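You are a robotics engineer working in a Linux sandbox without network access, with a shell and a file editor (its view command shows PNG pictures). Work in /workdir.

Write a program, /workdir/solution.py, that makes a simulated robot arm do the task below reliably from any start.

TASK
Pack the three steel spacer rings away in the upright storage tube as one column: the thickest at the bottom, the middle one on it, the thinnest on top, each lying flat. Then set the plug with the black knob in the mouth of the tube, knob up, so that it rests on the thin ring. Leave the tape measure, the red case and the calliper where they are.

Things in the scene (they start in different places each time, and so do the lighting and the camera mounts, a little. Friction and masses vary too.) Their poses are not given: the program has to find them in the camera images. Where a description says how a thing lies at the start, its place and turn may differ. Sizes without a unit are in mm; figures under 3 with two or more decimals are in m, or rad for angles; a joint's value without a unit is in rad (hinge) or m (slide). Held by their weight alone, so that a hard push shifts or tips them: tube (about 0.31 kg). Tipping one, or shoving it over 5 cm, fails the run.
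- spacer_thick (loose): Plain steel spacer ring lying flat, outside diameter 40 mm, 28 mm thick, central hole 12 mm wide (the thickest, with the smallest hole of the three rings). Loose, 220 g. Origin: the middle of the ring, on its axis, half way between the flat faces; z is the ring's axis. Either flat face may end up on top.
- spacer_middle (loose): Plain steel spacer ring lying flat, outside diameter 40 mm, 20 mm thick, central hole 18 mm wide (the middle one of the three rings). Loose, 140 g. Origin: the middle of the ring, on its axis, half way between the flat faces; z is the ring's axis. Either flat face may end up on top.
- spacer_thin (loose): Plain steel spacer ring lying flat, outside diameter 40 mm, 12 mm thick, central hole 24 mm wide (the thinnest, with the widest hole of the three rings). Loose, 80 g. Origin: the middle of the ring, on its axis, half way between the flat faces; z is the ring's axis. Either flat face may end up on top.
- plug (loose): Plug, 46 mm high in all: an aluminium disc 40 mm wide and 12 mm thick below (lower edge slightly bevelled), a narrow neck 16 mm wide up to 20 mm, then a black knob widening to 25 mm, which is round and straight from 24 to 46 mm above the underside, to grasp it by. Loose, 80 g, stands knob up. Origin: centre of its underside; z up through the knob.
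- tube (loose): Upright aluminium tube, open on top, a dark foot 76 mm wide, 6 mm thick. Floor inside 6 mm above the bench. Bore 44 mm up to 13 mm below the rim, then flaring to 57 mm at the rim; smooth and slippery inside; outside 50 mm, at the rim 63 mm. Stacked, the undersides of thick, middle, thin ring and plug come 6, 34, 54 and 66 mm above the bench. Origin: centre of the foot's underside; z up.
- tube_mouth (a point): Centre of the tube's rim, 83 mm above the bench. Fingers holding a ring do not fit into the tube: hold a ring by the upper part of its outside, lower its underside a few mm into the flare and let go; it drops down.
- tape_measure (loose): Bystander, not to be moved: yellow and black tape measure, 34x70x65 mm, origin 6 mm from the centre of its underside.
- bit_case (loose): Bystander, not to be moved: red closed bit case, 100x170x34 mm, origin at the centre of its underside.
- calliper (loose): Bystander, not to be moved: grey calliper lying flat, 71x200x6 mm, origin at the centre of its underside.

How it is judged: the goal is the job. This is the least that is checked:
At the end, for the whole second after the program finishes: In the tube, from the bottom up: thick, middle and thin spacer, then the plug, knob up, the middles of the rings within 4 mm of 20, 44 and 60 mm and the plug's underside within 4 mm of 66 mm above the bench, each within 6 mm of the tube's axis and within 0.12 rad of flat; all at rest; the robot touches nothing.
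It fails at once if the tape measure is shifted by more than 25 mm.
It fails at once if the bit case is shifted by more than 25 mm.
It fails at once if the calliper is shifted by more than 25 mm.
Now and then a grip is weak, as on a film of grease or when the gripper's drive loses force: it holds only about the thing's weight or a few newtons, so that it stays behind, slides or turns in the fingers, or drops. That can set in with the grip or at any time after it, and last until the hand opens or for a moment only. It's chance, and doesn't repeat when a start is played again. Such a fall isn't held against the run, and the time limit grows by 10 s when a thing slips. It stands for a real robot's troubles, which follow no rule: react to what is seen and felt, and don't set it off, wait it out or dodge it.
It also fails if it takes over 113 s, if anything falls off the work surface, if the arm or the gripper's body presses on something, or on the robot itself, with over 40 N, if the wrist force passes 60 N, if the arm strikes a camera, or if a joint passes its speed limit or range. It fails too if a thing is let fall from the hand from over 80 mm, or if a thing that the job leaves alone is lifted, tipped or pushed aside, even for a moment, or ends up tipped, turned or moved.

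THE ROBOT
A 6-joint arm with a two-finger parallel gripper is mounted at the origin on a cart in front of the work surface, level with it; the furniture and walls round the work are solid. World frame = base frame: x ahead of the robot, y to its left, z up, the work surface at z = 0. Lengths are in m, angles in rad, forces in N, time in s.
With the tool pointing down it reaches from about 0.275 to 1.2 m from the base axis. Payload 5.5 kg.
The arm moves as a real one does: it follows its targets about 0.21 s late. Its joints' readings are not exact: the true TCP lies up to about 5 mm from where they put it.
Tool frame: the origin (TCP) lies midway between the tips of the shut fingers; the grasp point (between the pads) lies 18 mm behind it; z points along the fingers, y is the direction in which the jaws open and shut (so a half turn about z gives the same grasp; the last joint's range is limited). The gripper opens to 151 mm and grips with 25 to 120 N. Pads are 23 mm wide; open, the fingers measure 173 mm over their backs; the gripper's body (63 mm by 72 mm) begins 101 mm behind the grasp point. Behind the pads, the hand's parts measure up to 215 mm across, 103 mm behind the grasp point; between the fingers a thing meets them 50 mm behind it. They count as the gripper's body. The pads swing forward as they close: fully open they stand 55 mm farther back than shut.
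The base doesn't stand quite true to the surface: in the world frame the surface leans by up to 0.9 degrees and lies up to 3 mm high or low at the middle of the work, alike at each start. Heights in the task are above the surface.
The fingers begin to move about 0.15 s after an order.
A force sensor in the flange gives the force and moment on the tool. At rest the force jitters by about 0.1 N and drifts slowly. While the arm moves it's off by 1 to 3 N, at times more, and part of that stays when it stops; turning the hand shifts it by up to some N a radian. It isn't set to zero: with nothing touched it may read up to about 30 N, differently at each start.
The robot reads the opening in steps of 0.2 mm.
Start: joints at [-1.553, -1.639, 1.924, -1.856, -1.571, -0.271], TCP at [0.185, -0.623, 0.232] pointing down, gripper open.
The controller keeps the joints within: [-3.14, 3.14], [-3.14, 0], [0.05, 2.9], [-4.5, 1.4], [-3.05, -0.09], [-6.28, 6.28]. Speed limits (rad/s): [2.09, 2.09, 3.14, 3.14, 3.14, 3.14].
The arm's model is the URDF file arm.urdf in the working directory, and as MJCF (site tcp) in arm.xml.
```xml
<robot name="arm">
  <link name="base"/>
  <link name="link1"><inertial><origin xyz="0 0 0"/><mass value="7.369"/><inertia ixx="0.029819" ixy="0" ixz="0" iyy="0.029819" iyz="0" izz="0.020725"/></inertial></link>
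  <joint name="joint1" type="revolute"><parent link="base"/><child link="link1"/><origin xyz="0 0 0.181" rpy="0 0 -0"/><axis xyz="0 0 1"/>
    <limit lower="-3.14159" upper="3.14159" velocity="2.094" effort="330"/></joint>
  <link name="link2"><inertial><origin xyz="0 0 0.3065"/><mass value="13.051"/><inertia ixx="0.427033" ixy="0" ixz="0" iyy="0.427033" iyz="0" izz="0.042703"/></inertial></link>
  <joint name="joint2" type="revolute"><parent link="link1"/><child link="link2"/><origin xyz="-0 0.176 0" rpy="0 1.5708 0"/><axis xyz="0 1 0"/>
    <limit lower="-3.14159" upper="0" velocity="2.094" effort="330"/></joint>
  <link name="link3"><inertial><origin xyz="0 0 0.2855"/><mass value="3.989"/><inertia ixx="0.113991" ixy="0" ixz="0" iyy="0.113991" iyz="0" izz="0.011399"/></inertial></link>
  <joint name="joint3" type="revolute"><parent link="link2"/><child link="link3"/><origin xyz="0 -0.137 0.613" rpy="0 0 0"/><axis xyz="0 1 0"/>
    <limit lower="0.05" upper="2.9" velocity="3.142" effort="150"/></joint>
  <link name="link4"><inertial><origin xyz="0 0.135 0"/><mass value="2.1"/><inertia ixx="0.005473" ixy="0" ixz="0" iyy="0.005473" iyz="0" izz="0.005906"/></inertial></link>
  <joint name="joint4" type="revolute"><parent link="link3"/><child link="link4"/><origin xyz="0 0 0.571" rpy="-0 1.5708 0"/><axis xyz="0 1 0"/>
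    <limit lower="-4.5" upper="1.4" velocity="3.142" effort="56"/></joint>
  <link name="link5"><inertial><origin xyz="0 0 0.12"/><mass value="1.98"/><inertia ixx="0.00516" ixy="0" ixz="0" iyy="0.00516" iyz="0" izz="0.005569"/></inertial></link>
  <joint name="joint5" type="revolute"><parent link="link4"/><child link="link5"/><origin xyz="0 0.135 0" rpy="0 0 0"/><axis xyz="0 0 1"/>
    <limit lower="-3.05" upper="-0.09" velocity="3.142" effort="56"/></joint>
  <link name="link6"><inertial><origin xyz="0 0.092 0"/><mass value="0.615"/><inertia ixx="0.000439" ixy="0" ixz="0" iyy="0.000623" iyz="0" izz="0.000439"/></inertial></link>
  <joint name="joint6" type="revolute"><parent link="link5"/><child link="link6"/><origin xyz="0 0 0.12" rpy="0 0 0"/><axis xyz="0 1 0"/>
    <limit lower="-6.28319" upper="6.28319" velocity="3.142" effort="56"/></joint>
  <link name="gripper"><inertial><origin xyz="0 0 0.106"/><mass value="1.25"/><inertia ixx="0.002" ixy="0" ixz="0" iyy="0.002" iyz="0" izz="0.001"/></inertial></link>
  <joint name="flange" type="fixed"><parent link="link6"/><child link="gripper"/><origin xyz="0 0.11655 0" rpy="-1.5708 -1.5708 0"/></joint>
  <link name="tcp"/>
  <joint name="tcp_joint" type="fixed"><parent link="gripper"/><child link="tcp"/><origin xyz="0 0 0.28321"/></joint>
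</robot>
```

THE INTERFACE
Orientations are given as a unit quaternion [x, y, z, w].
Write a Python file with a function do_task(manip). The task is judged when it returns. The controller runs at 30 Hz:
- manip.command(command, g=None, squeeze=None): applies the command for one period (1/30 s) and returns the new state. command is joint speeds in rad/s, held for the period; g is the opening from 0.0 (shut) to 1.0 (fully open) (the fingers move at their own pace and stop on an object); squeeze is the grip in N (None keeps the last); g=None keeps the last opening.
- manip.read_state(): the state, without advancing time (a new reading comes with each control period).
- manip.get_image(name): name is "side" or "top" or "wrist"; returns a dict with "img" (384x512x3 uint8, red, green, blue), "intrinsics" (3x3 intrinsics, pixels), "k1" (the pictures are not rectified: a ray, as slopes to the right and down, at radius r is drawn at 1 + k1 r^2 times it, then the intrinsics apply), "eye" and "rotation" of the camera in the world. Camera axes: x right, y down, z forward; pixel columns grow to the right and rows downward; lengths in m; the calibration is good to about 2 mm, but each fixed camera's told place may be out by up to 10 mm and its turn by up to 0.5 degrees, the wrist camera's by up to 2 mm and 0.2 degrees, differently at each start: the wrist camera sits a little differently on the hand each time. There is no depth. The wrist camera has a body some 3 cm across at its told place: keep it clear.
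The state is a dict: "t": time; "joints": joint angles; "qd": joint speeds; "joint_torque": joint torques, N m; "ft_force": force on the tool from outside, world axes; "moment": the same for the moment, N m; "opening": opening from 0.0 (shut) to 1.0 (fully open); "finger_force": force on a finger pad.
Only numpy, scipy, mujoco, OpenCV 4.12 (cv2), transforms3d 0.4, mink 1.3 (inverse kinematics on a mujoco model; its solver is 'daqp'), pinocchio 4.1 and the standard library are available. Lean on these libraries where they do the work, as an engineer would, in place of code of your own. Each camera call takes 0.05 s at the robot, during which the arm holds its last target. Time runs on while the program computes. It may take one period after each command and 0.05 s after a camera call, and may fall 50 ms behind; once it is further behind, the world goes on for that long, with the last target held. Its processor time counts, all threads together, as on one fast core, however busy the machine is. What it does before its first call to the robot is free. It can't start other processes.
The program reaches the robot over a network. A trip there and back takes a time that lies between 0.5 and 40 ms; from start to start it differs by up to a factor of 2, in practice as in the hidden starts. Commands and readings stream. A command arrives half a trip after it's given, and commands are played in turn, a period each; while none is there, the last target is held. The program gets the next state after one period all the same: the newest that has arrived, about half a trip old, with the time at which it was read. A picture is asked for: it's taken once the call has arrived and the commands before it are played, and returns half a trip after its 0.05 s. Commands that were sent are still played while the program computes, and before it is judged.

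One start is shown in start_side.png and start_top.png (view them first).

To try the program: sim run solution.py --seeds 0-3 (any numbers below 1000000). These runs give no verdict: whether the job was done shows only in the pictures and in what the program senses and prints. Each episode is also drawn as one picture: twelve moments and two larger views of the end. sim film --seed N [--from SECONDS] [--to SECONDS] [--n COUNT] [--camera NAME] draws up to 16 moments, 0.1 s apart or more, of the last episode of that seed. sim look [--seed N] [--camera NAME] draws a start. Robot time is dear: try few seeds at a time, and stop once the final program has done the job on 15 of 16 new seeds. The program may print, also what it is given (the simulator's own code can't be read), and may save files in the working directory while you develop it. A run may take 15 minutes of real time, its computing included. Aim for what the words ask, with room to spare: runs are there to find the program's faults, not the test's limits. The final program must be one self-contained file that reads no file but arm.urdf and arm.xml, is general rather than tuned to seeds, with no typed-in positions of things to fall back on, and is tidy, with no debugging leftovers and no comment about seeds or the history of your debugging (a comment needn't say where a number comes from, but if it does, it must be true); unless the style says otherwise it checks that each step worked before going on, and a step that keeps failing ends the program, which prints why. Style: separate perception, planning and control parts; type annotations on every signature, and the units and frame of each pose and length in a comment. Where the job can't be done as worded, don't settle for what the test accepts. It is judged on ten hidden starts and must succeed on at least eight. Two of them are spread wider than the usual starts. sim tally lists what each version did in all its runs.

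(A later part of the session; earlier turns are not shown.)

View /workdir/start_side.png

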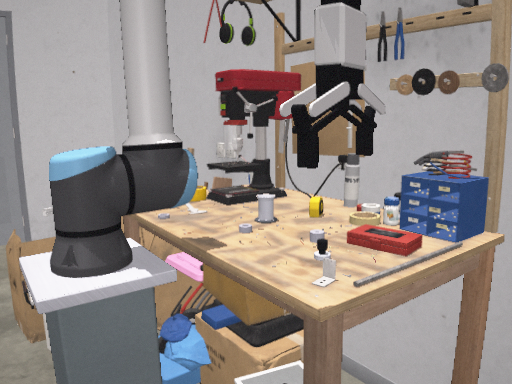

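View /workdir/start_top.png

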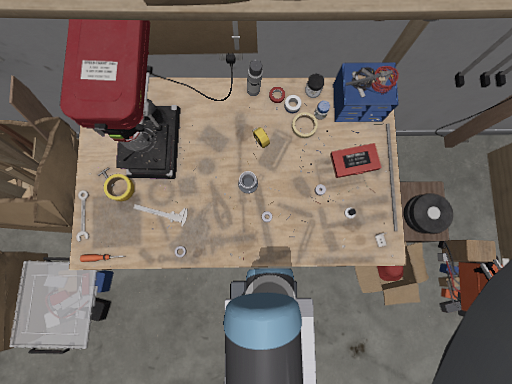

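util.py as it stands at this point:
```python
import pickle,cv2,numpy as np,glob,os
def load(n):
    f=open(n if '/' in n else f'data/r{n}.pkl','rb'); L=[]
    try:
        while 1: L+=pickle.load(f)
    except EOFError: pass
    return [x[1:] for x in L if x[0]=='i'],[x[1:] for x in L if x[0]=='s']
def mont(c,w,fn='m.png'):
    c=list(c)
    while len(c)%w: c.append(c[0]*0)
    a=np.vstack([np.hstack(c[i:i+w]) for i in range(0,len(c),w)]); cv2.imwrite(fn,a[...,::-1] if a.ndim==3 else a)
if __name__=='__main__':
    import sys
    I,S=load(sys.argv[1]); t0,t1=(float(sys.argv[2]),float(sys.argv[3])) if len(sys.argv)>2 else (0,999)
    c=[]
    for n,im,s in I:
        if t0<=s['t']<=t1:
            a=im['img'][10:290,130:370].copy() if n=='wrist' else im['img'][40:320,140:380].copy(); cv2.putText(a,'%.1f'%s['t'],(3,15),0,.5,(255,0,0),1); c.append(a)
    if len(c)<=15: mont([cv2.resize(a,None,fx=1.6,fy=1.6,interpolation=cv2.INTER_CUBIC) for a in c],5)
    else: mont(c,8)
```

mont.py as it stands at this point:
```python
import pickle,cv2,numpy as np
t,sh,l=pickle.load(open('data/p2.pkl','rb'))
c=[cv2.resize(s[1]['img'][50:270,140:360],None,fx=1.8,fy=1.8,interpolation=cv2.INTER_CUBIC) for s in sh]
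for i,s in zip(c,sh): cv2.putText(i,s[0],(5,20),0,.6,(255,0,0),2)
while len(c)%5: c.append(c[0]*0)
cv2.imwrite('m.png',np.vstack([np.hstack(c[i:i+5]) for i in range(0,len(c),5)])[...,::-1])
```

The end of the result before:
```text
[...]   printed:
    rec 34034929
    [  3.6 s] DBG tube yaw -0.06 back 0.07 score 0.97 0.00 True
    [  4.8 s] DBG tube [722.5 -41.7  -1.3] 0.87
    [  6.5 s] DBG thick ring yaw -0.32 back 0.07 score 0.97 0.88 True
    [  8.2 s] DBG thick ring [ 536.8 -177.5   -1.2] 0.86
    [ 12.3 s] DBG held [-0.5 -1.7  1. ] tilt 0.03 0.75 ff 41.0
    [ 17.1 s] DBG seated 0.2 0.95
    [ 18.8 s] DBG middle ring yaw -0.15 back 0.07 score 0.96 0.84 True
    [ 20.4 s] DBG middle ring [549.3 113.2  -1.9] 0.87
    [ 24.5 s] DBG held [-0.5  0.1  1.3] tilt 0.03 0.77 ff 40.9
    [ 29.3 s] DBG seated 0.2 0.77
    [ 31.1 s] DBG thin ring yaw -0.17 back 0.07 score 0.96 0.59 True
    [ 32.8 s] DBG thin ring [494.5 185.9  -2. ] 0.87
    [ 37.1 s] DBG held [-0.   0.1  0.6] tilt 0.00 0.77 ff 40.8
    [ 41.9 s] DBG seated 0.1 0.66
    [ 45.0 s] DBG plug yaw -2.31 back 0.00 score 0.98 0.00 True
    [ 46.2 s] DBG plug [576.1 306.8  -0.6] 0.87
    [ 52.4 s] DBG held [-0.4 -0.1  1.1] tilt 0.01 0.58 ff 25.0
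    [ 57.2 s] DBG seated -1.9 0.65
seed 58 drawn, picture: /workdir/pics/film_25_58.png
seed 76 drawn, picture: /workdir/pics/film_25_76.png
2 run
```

```bash
cd /workdir; f=$(sim film --seed 76 --from 14.3 --to 15.0 --n 8 --camera side | sed 's/picture: //'); g=$(sim film --seed 76 --from 14.3 --to 15.0 --n 8 --camera wrist | sed 's/picture: //'); python -c "
import cv2,numpy as np
from util import mont
a=cv2.imread('$f')[...,::-1];b=cv2.imread('$g')[...,::-1];C=[]
for im,(y,x,n) in((a,(135,210,70)),(b,(90,145,120))):
  for k in range(8):
    r,c=divmod(k,3); C.append(cv2.resize(im[r*300+y:r*300+y+n,c*400+x:c*400+x+n],(240,240),interpolation=cv2.INTER_CUBIC))
mont(C,8)"
```

View /workdir/m.png

```bash
cd /workdir; cat solution.py
```

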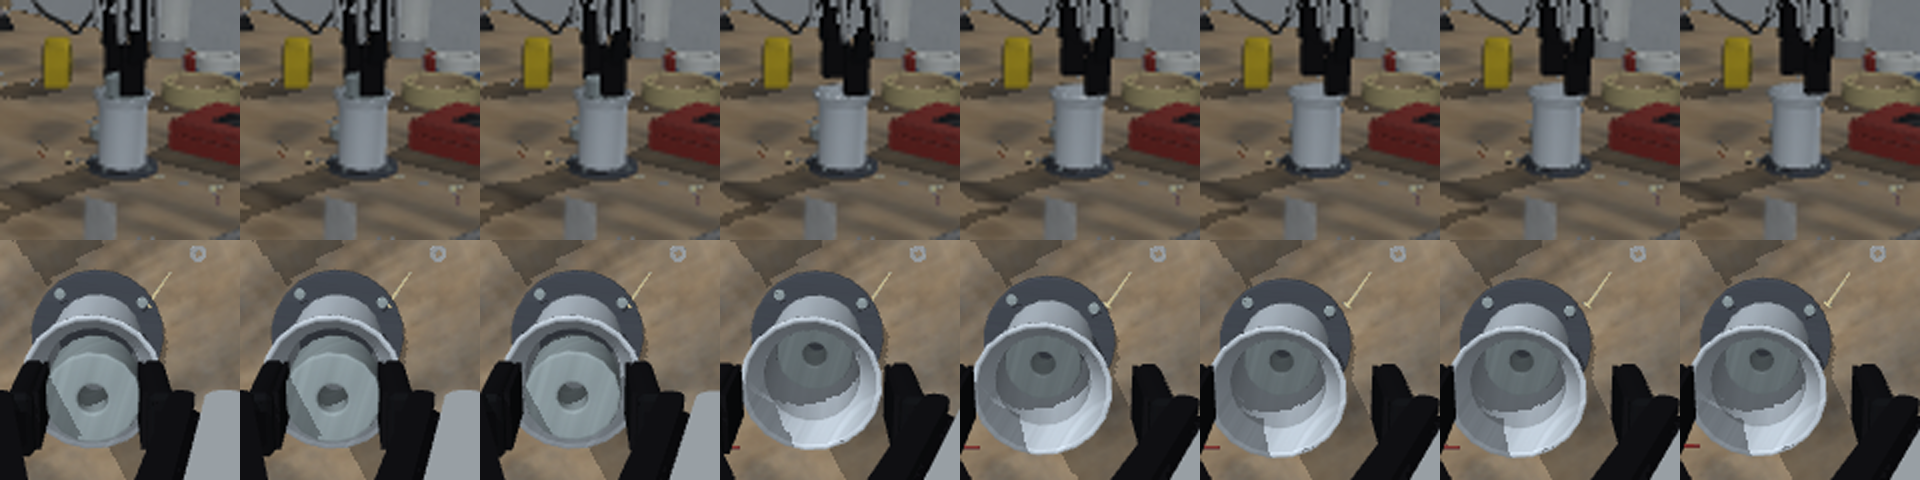

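```text
"""Pack three spacer rings into the storage tube and close it with the plug.

Lengths are in m, angles in rad, forces in N, times in s. "World" is the robot's base frame,
"tool" the TCP frame (z along the fingers, y along the jaws' travel, wrist camera on +x).
"""
from __future__ import annotations

from dataclasses import dataclass, field, replace
from pathlib import Path
from typing import Any, Callable, Sequence

import cv2
import mink
import mujoco
import numpy as np
from numpy.typing import NDArray
from scipy import ndimage
from scipy.optimize import least_squares, linear_sum_assignment
from scipy.spatial import cKDTree
from scipy.spatial.transform import Rotation

Array = NDArray[np.floating]
UP = np.array([0.0, 0.0, 1.0])  # world


class StepFailed(Exception):
    """A step did not work, but may if tried again; the message says why."""


class GiveUp(Exception):
    """The job cannot be finished; the message says why."""


# ======================================================================================
# The things
# ======================================================================================

@dataclass(frozen=True)
class Shape:
    """A solid of revolution. Lengths in m; heights run along its axis from its underside."""

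    name: str
    parts: tuple[tuple[float, float, float], ...]  # cylinders: radius, bottom, top
    hole: float = 0.0  # radius of the through hole
    grip_width: float = 0.0  # diameter where it is gripped
    grip_height: float = 0.0  # height of the fingertips when it is gripped
    seat: float = 0.0  # height of its underside above the bench once it is packed

    @property
    def height(self) -> float:
        return max(top for _, _, top in self.parts)

    @property
    def radius(self) -> float:
        return max(radius for radius, _, _ in self.parts)


THICK = Shape("thick ring", ((0.020, 0.0, 0.028),), 0.006, 0.040, 0.0120, 0.006)
MIDDLE = Shape("middle ring", ((0.020, 0.0, 0.020),), 0.009, 0.040, 0.0090, 0.034)
THIN = Shape("thin ring", ((0.020, 0.0, 0.012),), 0.012, 0.040, 0.0055, 0.054)
PLUG = Shape("plug", ((0.020, 0.001, 0.012), (0.008, 0.012, 0.024), (0.0125, 0.024, 0.046)),
             0.0, 0.025, 0.0260, 0.066)
TUBE = Shape("tube", ((0.038, 0.0, 0.006), (0.025, 0.006, 0.082), (0.0315, 0.082, 0.083)))
LOAD = (THICK, MIDDLE, THIN, PLUG)  # in packing order


@dataclass(frozen=True)
class Body:
    """A shape at a pose."""

    shape: Shape
    base: Array  # centre of the underside, m, world
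    axis: Array = field(default_factory=UP.copy)  # unit vector, world

    @staticmethod
    def on_side(shape: Shape, spot: Array, heading: float) -> Body:
        """The shape lying on the bench, its middle over `spot` (m, world), its top towards `heading` (rad)."""
        (foot_radius, _, foot_top), (head_radius, _, _) = shape.parts[0], shape.parts[-1]
        dip = np.arctan2(foot_radius - head_radius, shape.height - foot_top)
        axis = np.array([np.cos(heading) * np.cos(dip), np.sin(heading) * np.cos(dip), -np.sin(dip)])
        middle = spot + UP * (head_radius * np.cos(dip) + shape.height / 2 * np.sin(dip))
        return Body(shape, middle - axis * shape.height / 2, axis)

    @property
    def middle(self) -> Array:
        """The point half way up its axis, m, world."""
        return self.base + self.axis * self.shape.height / 2

    @property
    def upright(self) -> bool:
        return bool(self.axis[2] > 0.5)

    def ray_gap(self, eye: Array, rays: Array, parts: slice = slice(None)) -> Array:
        """By how much (m) each ray from `eye` (world) misses the solid; negative for a hit."""
        origin = eye - self.base
        origin_h, rays_h = origin @ self.axis, rays @ self.axis
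        rays_h = np.where(np.abs(rays_h) < 1e-6, 1e-6, rays_h)
        slope = rays / rays_h[..., None] - self.axis  # sideways travel per unit height
        start = origin - origin_h * (self.axis + slope)  # offset from the axis at height 0
        nearest = -np.sum(start * slope, -1) / (np.sum(slope * slope, -1) + 1e-12)

        def offset(height: Array | float) -> Array:
            return np.linalg.norm(start + slope * np.asarray(height)[..., None], axis=-1)

        gap = np.min([offset(np.clip(nearest, bottom, top)) - radius
                      for radius, bottom, top in self.shape.parts[parts]], axis=0)
        if self.shape.hole:
            through = self.shape.hole - np.maximum(offset(0.0), offset(self.shape.height))
            gap = np.maximum(gap, through)
        return gap


# ======================================================================================
# Perception
# ======================================================================================

GRID = 0.001  # m, cell size of rectified patches
LINK_ROWS, LINK_COLUMNS = slice(325, 360), np.r_[105:145, 320:360]  # wrist pixels on the fingers' links
OUTLINE_SHRINK = 0.0004  # m, by how much the outlines in a wrist picture lie inside the solids


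class View:
    """One picture with its camera.

    Hard shadows cross everything, so things are told from the bench by hue alone: `warmth`,
    (R - B) / (R + B), is near 0 on metal and well above it on wood, lit or shaded.
    """

    def __init__(self, shot: dict[str, Any], on_wrist: bool) -> None:
        self.rgb = np.asarray(shot["img"], np.float32)
        self.eye = np.asarray(shot["eye"], float)  # m, world
        self.rotation = Rotation.from_quat(shot["rotation"]).as_matrix()  # camera to world
        self.intrinsics = np.asarray(shot["intrinsics"], float)
        self.k1 = float(shot["k1"])
        self.light = self.rgb.max(axis=2)
        # A smudged lens spreads some light from the surroundings over everything, which tints dark
        # things like wood. A typical share of it is taken out.
        linear = cv2.pow(self.rgb / 255, 2.2)
        surround = cv2.resize(cv2.GaussianBlur(cv2.resize(linear, None, fx=0.25, fy=0.25), (0, 0), 6),
                              self.light.shape[::-1])
        red, _, blue = cv2.split(255 * cv2.pow(np.maximum(linear - 0.04 * surround, 0), 1 / 2.2))
        warmth = (red - blue) / (red + blue + 10.0)
        if on_wrist:  # the hand's grey links show the tint of the light
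            tint = np.median(warmth[LINK_ROWS, LINK_COLUMNS])
        else:  # the wood does
            tint = np.median(warmth[(warmth > 0.07) & (warmth < 0.2) & (self.light > 120)]) - 0.13
        self.warmth = warmth - np.float32(tint)
        brightness = self.light / np.percentile(self.light[::4, ::4], 85)
        # The dimmer a pixel, the warmer it may be; no shadow is as dim as the last steps.
        limit = np.maximum(np.interp(linear[..., 0] / (surround[..., 0] + 1e-4),
                                     [0.13, 0.18, 0.3, 0.7], [0.3, 0.08, 0.055, 0.035]),
                           np.interp(brightness, [0.15, 0.3], [0.3, 0.0]))
        self.metal = np.clip(0.5 + (limit - self.warmth) / 0.04, 0, 1).astype(np.float32)
        self.dark = np.clip((0.6 - brightness) / 0.15, 0, 1).astype(np.float32)

    def pixels(self, points: Array) -> Array:
        """Pixel (column, row) of world points (m)."""
        local = (points - self.eye) @ self.rotation
        slopes = local[..., :2] / local[..., 2:]
        radius2 = np.minimum(np.sum(slopes**2, -1, keepdims=True), 1.0)
        return slopes * (1 + self.k1 * radius2) * np.diag(self.intrinsics)[:2] + self.intrinsics[:2, 2]

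    def rays(self, pixels: Array) -> Array:
        """World directions of the rays through (n, 2) pixels."""
        slopes = cv2.undistortPoints(np.asarray(pixels, float)[:, None], self.intrinsics,
                                     np.array([self.k1, 0, 0, 0]))[:, 0]
        return np.c_[slopes, np.ones(len(slopes))] @ self.rotation.T

    def sample(self, channel: Array, points: Array) -> Array:
        """Values of a per-pixel channel at a 2D array of world points (m); 0 out of view."""
        return cv2.remap(channel, self.pixels(points).astype(np.float32), None, cv2.INTER_LINEAR)

    def outline(self, centre: Array, reach: float) -> Array:
        """Rays (world) along the borders of the wood within `reach` (m) of `centre` (m, world)."""
        mask = (self.metal > 0.5).astype(np.uint8)
        contours, _ = cv2.findContours(mask, cv2.RETR_LIST, cv2.CHAIN_APPROX_NONE)
        points = np.vstack(contours)[:, 0]
        limit = reach * self.intrinsics[0, 0] / np.linalg.norm(centre - self.eye)
        points = points[np.linalg.norm(points - self.pixels(centre), axis=1) < limit]
        if not len(points):
            return np.empty((0, 3))
        smooth = cv2.GaussianBlur(mask.astype(np.float32), (0, 0), 1.5)
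        inward = np.stack([cv2.Sobel(smooth, cv2.CV_32F, 1, 0), cv2.Sobel(smooth, cv2.CV_32F, 0, 1)], -1)
        outward = -inward[points[:, 1], points[:, 0]]
        outward /= np.linalg.norm(outward, axis=1, keepdims=True) + 1e-9
        # R - B grows linearly with a pixel's share of wood, so its rise marks the edge.
        steps = np.arange(-1.75, 2.8, 0.25)  # pixels
        line = (points[:, None] + steps[:, None] * outward[:, None]).astype(np.float32)
        wood = cv2.remap(1.03 * self.rgb[..., 0] - self.rgb[..., 2], line, None, cv2.INTER_LINEAR)
        rise = np.diff(wood, axis=1)
        rise = np.maximum(rise - 0.3 * rise.max(axis=1, keepdims=True), 0) + 1e-9
        shift = rise @ (steps[1:] - 0.125) / rise.sum(axis=1)
        return self.rays(points + outward * shift[:, None])


def level_grid(centre: Array, half: float, cell: float = GRID) -> Array:
    """A level square of world points (m) round `centre`; rows run along x, columns along y."""
    steps = np.arange(-round(half / cell), round(half / cell) + 1) * cell
    x, y = np.meshgrid(steps, steps, indexing="ij")
    return centre + np.stack([x, y, np.zeros_like(x)], -1)


def match(view: View, guess: Body, search: float) -> tuple[Body, float]:
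    """Slide `guess` up to `search` (m) over the bench; the best place and its score (1 is perfect)."""
    shape = guess.shape
    centre = guess.middle
    half = np.hypot(shape.radius, shape.height / 2) + 0.008
    rays = level_grid(centre, half) - view.eye
    blur = 0.4 * np.linalg.norm(centre - view.eye) / view.intrinsics[0, 0] / GRID

    def drawn(inside: Array) -> Array:
        return cv2.GaussianBlur(inside.astype(np.float32), (0, 0), blur)

    solid = guess.ray_gap(view.eye, rays) < 0
    filled = ndimage.binary_fill_holes(solid)
    border = ~filled & (ndimage.distance_transform_edt(~filled) * GRID < 0.006)
    weights = filled / filled.sum() + border / border.sum()
    tests = [(view.metal, drawn(solid), weights)]
    if shape is PLUG:  # the knob must be dark; its hue counts for less, as glare easily spoils it
        knob_gap = guess.ray_gap(view.eye, rays, slice(-1, None))
        weights[knob_gap < 0] *= 0.3
        core = knob_gap < -0.003
        tests.append((view.dark, drawn(solid), 0.3 * core / core.sum()))
    area = level_grid(centre, half + search)
    error = sum(cv2.matchTemplate(view.sample(seen, area), expected, cv2.TM_SQDIFF,
                                  mask=np.sqrt(weight).astype(np.float32)) for seen, expected, weight in tests)
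    best = np.array(np.unravel_index(np.argmin(error), error.shape))
    shift = (best - (np.array(error.shape) - 1) / 2) * GRID
    return replace(guess, base=guess.base + np.r_[shift, 0.0]), float(1 - error.min())


def match_on_side(view: View, shape: Shape, spot: Array) -> tuple[Body, float]:
    """Like `match`, for a thing that has toppled near `spot` (m, world, on the bench)."""
    def best(centre: Array, headings: Array, search: float) -> tuple[Body, float]:
        return max((match(view, Body.on_side(shape, centre, heading), search) for heading in headings),
                   key=lambda item: item[1])

    body, _ = best(spot, np.radians(np.arange(0, 360 if shape is PLUG else 180, 20)), 0.03)
    heading = np.arctan2(body.axis[1], body.axis[0])
    return best(np.r_[body.middle[:2], spot[2]], heading + np.radians(np.arange(-12, 13, 4)), 0.004)


def fit_outline(views: Sequence[View], pose: Callable[[Array], Body], count: int,
                gates: Sequence[float] = (0.003, 0.0018, 0.0012)) -> tuple[Array, float]:
    """Fit the `count` parameters (m, starting at 0) of `pose` to the outlines in the views.

    Outline points count within each of `gates` (m) in turn. Returns the parameters and the
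    share of the body's girth that was found, in the worst view.
    """
    values = np.zeros(count)
    body = pose(values)
    centre = body.middle
    outlines = [view.outline(centre, body.shape.radius + body.shape.height / 3 + 0.01) for view in views]

    def gaps(trial: Array, rays: Sequence[Array]) -> list[Array]:
        posed = pose(trial)
        return [posed.ray_gap(view.eye, r) + OUTLINE_SHRINK for view, r in zip(views, rays)]

    for gate in gates:
        near = [r[np.abs(gap) < gate] for r, gap in zip(outlines, gaps(values, outlines))]
        if min(map(len, near)) < 20:
            return values, 0.0
        values = least_squares(lambda trial: np.concatenate(gaps(trial, near)) * 1e3, values, x_scale=1e-3,
                               loss="cauchy", f_scale=gate * 300, ftol=1e-4, max_nfev=15).x
    girth = 2 * np.pi * (body.shape.radius + body.shape.hole)
    return values, min(np.sum(np.abs(gap) < 0.0009) * np.linalg.norm(centre - view.eye)
                       / view.intrinsics[0, 0] / girth for view, gap in zip(views, gaps(values, outlines)))


def refine(views: Sequence[View], guess: Body, free_height: bool = True) -> tuple[Body, float]:
    """The position that fits the outlines in wrist views, and the share of the outline found."""
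    sight = guess.base - views[0].eye
    moves = np.array([[1, 0, 0], [0, 1, 0], sight / sight[2]])[:3 if free_height else 2]

    def pose(values: Array) -> Body:
        return replace(guess, base=guess.base + values @ moves)

    values, found = fit_outline(views, pose, len(moves))
    return pose(values), found


def measure_held(view: View, tool: Pose, expected: Body) -> tuple[Body, float]:
    """A held thing's pose and the share of its outline found.

    It may have slid down from `expected`, or turned about the line between the pads.
    """
    jaws = tool.rotation[:, 1]
    shape = expected.shape
    pivot = expected.base + UP * (shape.grip_height + shape.height) / 2
    lever = 0.03  # m, turns the angle into a length

    def fit(slide: float, angle: float) -> tuple[Body, float]:
        def pose(values: Array) -> Body:
            turn = Rotation.from_rotvec(jaws * (angle + values[2] / lever))
            base = expected.base + values[0] * jaws - (slide + values[1]) * UP
            return Body(shape, pivot + turn.apply(base - pivot), turn.apply(UP))

        values, found = fit_outline([view], pose, 3, gates=(0.004, 0.002, 0.001))
        return pose(values), found

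    best = fit(0.0, 0.0)
    if best[1] < 0.5:
        best = max([best, fit(0.008, 0.0), fit(0.0, 0.35), fit(0.0, -0.35)], key=lambda item: item[1])
< truncated lines 304-733 >
...==================
# The job
# ======================================================================================

@dataclass(frozen=True)
class Sighting:
    """A thing as first seen by the wrist camera, from travelling height."""

    body: Body
    yaw: float  # rad, world: of the tool, with room to grip
    view: View


class Packer:
    """Runs the steps of the job, checks each, and starts a thing over when one goes wrong."""

    ATTEMPTS = 6  # per thing
    CARRY_PACE = 0.65  # slow enough that a thing that drops does not tumble away

    def __init__(self, robot: Robot) -> None:
        self.robot = robot
        self.home = robot.target  # out of the top camera's way
        self.survey = self.first_survey = Survey(robot.look("top"))
        self.places = self.survey.places((TUBE, *LOAD))  # m, world: where to look for each thing
        self.skew = np.zeros(3)  # m, world: from the top camera's positions to the wrist camera's
        self.tube = Body(TUBE, np.zeros(3))  # until measured; only its height is used before that
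        self.tube_yaw = 0.0  # rad, world
        self.jaw_centre = 0.0  # m, tool y: where the wrist camera sees a thing that the jaws have centred
        self.unpacked = list(LOAD)
        self.shunned: list[float] = []  # rad, world: yaws at which the present thing was not gripped

    def run(self) -> None:
        self.measure_tube()
        for shape in LOAD:
            self.shunned = []
            for _ in range(self.ATTEMPTS):
                try:
                    self.pack(shape)
                    break
                except StepFailed as failure:
                    self.report(f"{shape.name}: {failure}")
            else:
                raise GiveUp(f"the {shape.name} was not packed in {self.ATTEMPTS} attempts")
            self.unpacked.remove(shape)
            self.report(f"{shape.name} is in place")

    def report(self, text: str) -> None:
        print(f"[{self.robot.state['t']:5.1f} s] {text}")

    # ---- getting about ----

    def hover(self, spot: Array, yaw: float) -> Pose:
        """The pose at travelling height over `spot` (m, world), with `yaw` (rad, world)."""
        return Pose(np.r_[spot[:2], self.tube.base[2] + TRAVEL_HEIGHT], yaw)

    def travel(self, goal: Pose, pace: float = 1.0, stop: Callable[[], bool] = lambda: False) -> bool:
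        """Rise to travelling height and go to `goal`; False if `stop` cut the move short."""
        here = self.robot.target
        raised = self.hover(here.position, here.yaw)
        rise = [here.at_height(raised.position[2])] if here.position[2] < raised.position[2] - 0.005 else []
        if abs(here.lean) > 0.01:
            rise.append(raised)
        return self.robot.move(*rise, *route(self.survey, [here, *rise][-1], goal), pace=pace, stop=stop)

    # ---- finding ----

    def sight(self, shape: Shape, spot: Array, least_score: float) -> Sighting | None:
        """Look down on `spot` (m, world) for a thing, upright or on its side."""
        robot = self.robot
        robot.set_opening(RELEASE_OPENING if shape is TUBE else APPROACH_OPENING)
        spot = np.r_[spot[:2], self.tube.base[2]]
        for search in (0.05, 0.015):
            approach = choose_approach(self.survey, shape, spot, robot.target.polar()[3], self.shunned)
            self.travel(self.hover(approach.position, approach.yaw))
            view = robot.look()
            body, score = match(view, Body(shape, spot), search)
            centred = np.linalg.norm(body.base - spot) < 0.028
            spot = body.base
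            if centred or score < 0.5:
                break
        rival = 0.0
        if shape is not TUBE:
            rival = max((match(view, replace(body, shape=other), 0.004)[1]
                         for other in self.unpacked if other is not shape), default=0.0)
            if max(score, rival) < 0.88:
                body, score = max((body, score), match_on_side(view, shape, spot), key=lambda item: item[1])
        self.report(f"DBG {shape.name} yaw {approach.yaw:.2f} back {np.linalg.norm(approach.position-spot):.2f} score {score:.2f} {rival:.2f} {body.upright}")
        if score < max(least_score, rival):
            return None
        self.places[shape] = [body.middle]
        return Sighting(body, approach.yaw, view)

    def find(self, shape: Shape) -> Sighting:
        """Try the likely places in turn, and survey the bench again if none has the thing."""
        for spot in self.places[shape]:
            if sighting := self.sight(shape, spot, 0.8):
                return sighting
        self.report(f"{shape.name}: searching the bench again")
        self.travel(self.home)
        self.survey = Survey(self.robot.look("top"))
        self.survey.shift(self.skew)
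        self.places = self.survey.places((TUBE, *self.unpacked))
        # What has newly arrived can only be ours, so it need not stand free of its neighbours.
        trials = [(spot, 0.6) for spot in self.survey.arrivals(self.first_survey)]
        for spot, least_score in trials + [(spot, 0.75) for spot in self.places[shape]]:
            in_tube = shape is not TUBE and np.linalg.norm(spot[:2] - self.tube.base[:2]) < 0.035
            if not in_tube and (sighting := self.sight(shape, spot, least_score)):
                return sighting
        raise GiveUp(f"the {shape.name} is neither in its place nor to be found on the bench")

    def measure_tube(self) -> None:
        """Triangulate the tube, and true the survey by it."""
        surveyed = self.places[TUBE]
        for _ in range(3):
            sighting = self.find(TUBE)
            self.tube, found = self.triangulate(sighting, TRAVEL_HEIGHT)
            self.tube_yaw = sighting.yaw
            if found > 0.35:
                break
            self.shunned.append(sighting.yaw)
        else:
            raise GiveUp("the tube's outline could not be made out")
        shifts = [(self.tube.base - spot) * [1, 1, 0] for spot in surveyed]
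        self.skew = next((shift for shift in shifts if np.linalg.norm(shift) < 0.035), self.skew)
        self.survey.shift(self.skew)
        self.places = {shape: [spot + self.skew for spot in spots] for shape, spots in self.places.items()}

    def triangulate(self, sighting: Sighting, height: float) -> tuple[Body, float]:
        """Take a second view with the TCP `height` (m) over a thing's underside, and `refine` by both."""
        body, _ = refine([sighting.view], sighting.body)
        above = self.hover(body.base, sighting.yaw)
        self.robot.move(above, above.at_height(body.base[2] + height))
        body, found = refine([sighting.view, self.robot.look()], body)
        self.report(f"DBG {body.shape.name} {(body.base * 1e3).round(1)} {found:.2f}")
        return body, found

    def track_tube(self, steep: View) -> None:
        """Follow the tube, which the drop of a ring may jolt along."""
        tube, score = match(steep, self.tube, 0.03)
        tube, found = refine([steep], tube, free_height=False)
        self.report(f"DBG tube moved {((tube.base - self.tube.base) * 1e3).round(1)} {score:.2f} {found:.2f}")
        if score < 0.6 or found < 0.3:
            raise GiveUp("the tube no longer stands where it was")
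        self.tube = tube

    def turn_at_tube(self) -> None:
        """Work at the tube with another yaw from now on, for another background and other shadows."""
        turn = self.hover(self.tube.base, self.tube_yaw).polar()[3]
        self.tube_yaw = choose_approach(self.survey, TUBE, self.tube.base, turn, [self.tube_yaw]).yaw

    # ---- handling ----

    def pack(self, shape: Shape) -> None:
        """One attempt to get a thing from the bench onto its seat."""
        sighting = self.find(shape)
        if not sighting.body.upright:
            self.set_upright(sighting.body)
            raise StepFailed("it lay on its side and was turned up")
        body = self.pick(sighting)
        grasp = self.robot.target
        if not self.insert(body, grasp):
            self.put_back(shape, grasp, shape.height + 0.008)
            raise StepFailed("it shifted in the fingers and was put back")
        if self.is_seated(shape):
            return
        if self.grip_jammed():
            self.put_back(shape, grasp, 0.048)
            raise StepFailed("it jammed in the mouth of the tube and was taken out")
        self.places[shape] = []
        raise StepFailed("it is not on its seat in the tube")

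    def close_on(self, shape: Shape, grasp: Pose) -> None:
        """Go down to `grasp` and close the fingers on a thing."""
        robot = self.robot
        robot.set_opening(shape.grip_width + 0.012)
        self.shunned.append(grasp.yaw)
        if not robot.move_guarded(grasp, 0.7):
            raise StepFailed("the fingers met something on the way down")
        # The plug goes down close to its seat; a light grip gives way should it touch.
        robot.grip(25.0 if shape is PLUG else 40.0)
        closed_to = robot.opening
        if abs(closed_to + PAD_GIVE - shape.grip_width) > 0.005:
            robot.release(APPROACH_OPENING)
            raise StepFailed(f"the fingers closed to {closed_to * 1e3:.0f} mm")
        self.shunned.pop()

    def carry(self, shape: Shape, goal: Pose) -> None:
        """Take the held thing to `goal`; if it drops, note where to look for it."""
        if not self.travel(goal, self.CARRY_PACE, self.robot.lost_grip):
            self.places[shape] = [self.robot.pose().position]
            self.report(f"DBG lost at {self.robot.pose().position.round(3)}")
            self.robot.release(APPROACH_OPENING)
            raise StepFailed("it slipped out of the fingers")

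    def pick(self, sighting: Sighting) -> Body:
        """Grip an upright thing by its upper part; returns its pose as measured."""
        shape = sighting.body.shape
        body, found = self.triangulate(sighting, shape.height + 0.008)
        if found < 0.25:
            self.shunned.append(sighting.yaw)
            raise StepFailed("its outline could not be made out")
        height = shape.grip_height + TOUCH_OFFSET - tip_setback(shape.grip_width - PAD_GIVE)
        jaws = Pose(body.base, sighting.yaw).rotation[:, 1]
        self.close_on(shape, Pose(body.base + height * UP - self.jaw_centre * jaws, sighting.yaw))
        return body

    def insert(self, body: Body, grasp: Pose) -> bool:
        """Let the thing gripped at `grasp` go in the tube's mouth; False if it is still in the hand."""
        robot, shape = self.robot, body.shape
        for _ in range(2):
            self.carry(shape, self.hover(self.tube.base, self.tube_yaw).backed(LOOK_BACK))
            view, tool = robot.look(), robot.pose()
            self.track_tube(view)
            expected = Body(shape, tool.position + self.jaw_centre * tool.rotation[:, 1]
                            + (body.base[2] - grasp.position[2]) * UP)
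            held, found = measure_held(view, tool, expected)
            self.report(f"DBG held {(tool.rotation.T @ (held.base - expected.base) * 1e3).round(1)} tilt {np.arccos(min(held.axis[2], 1)):.2f} {found:.2f} ff {robot.state['finger_force']:.1f}")
            if found < 0.3:
                self.turn_at_tube()
                continue
            if held.axis[2] < np.cos(0.12):
                return False
            self.jaw_centre = (held.base - tool.position) @ tool.rotation[:, 1]
            slide = expected.base[2] - held.base[2]  # m
            height = max(TUBE.height + RIM_CLEARANCE - shape.grip_height, shape.seat + SEAT_CLEARANCE)
            underside = self.tube.base + (height - min(slide, 0.002)) * UP  # m, world
            release = Pose(underside + tool.position - held.base, self.tube_yaw)
            if robot.move(release.at_height(robot.target.position[2]), release.at_height(release.position[2] + 0.012),
                          stop=robot.lost_grip):
                robot.move_guarded(release, 0.4)
            self.report(f"DBG release {robot.opening:.4f} {robot.state['finger_force']:.1f} {(robot.pose().position[2] - release.position[2]) * 1e3:.1f}")
            if robot.lost_grip() or robot.pose().position[2] < release.position[2] + 0.005:
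                robot.release(RELEASE_OPENING)
                return True
        return False

    def is_seated(self, shape: Shape) -> bool:
        """Look into the tube, with the hand and its shadow turned for a second try."""
        robot = self.robot
        for _ in range(2):
            over = self.hover(self.tube.base, self.tube_yaw)
            self.travel(over)
            slanting = robot.look()
            robot.move(over.backed(LOOK_BACK))
            steep = robot.look()
            self.track_tube(steep)
            excess, seen = check_seat(slanting, steep, self.tube, shape)
            self.report(f"DBG seated {excess * 1e3:.1f} {seen:.2f}")
            if seen > 0.39 and abs(excess) < 0.006:
                return True
            self.turn_at_tube()
        return False

    # ---- mishaps ----

    def put_back(self, shape: Shape, grasp: Pose, height: float) -> None:
        """Let the held thing go over `grasp`, where the bench is free, with the TCP `height` (m) above it."""
        self.carry(shape, self.hover(grasp.position, grasp.yaw))
        self.robot.move_guarded(grasp.at_height(self.tube.base[2] + height), 0.7)
        self.robot.release(RELEASE_OPENING)
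        self.places[shape] = [grasp.position]

    def grip_jammed(self) -> bool:
        """Close the fingers just above the rim; True if something that sticks out is now held."""
        robot = self.robot
        over = self.hover(self.tube.base, self.tube_yaw)
        self.travel(over)
        if robot.move_guarded(over.at_height(self.tube.base[2] + TUBE.height + RIM_CLEARANCE + TOUCH_OFFSET), 0.5):
            robot.grip(40.0)
            if robot.opening > 0.007:
                return True
        robot.release(APPROACH_OPENING)
        return False

    def set_upright(self, body: Body) -> None:
        """Turn a toppled thing upright and set it down at a free place."""
        robot, shape = self.robot, body.shape
        grasp, set_down = plan_righting(self.survey, body, self.tube.base[2])
        self.report(f"DBG righting {body.middle.round(3)} {grasp} {set_down}")
        above = self.hover(grasp.position, grasp.yaw)
        self.travel(above)
        robot.move(replace(above, lean=grasp.lean), grasp.at_height(grasp.position[2] + 0.025))
        self.close_on(shape, grasp)
        self.carry(shape, self.hover(set_down.position, set_down.yaw))
        robot.move(set_down.at_height(robot.target.position[2]), set_down.at_height(set_down.position[2] + 0.015))
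        robot.move_guarded(set_down, 0.5)
        robot.release(APPROACH_OPENING)
        self.places[shape] = [set_down.position]


def do_task(manip: Any) -> None:
    try:
        Packer(Robot(manip)).run()
    except GiveUp as failure:
        print(f"Giving up: {failure}")
```

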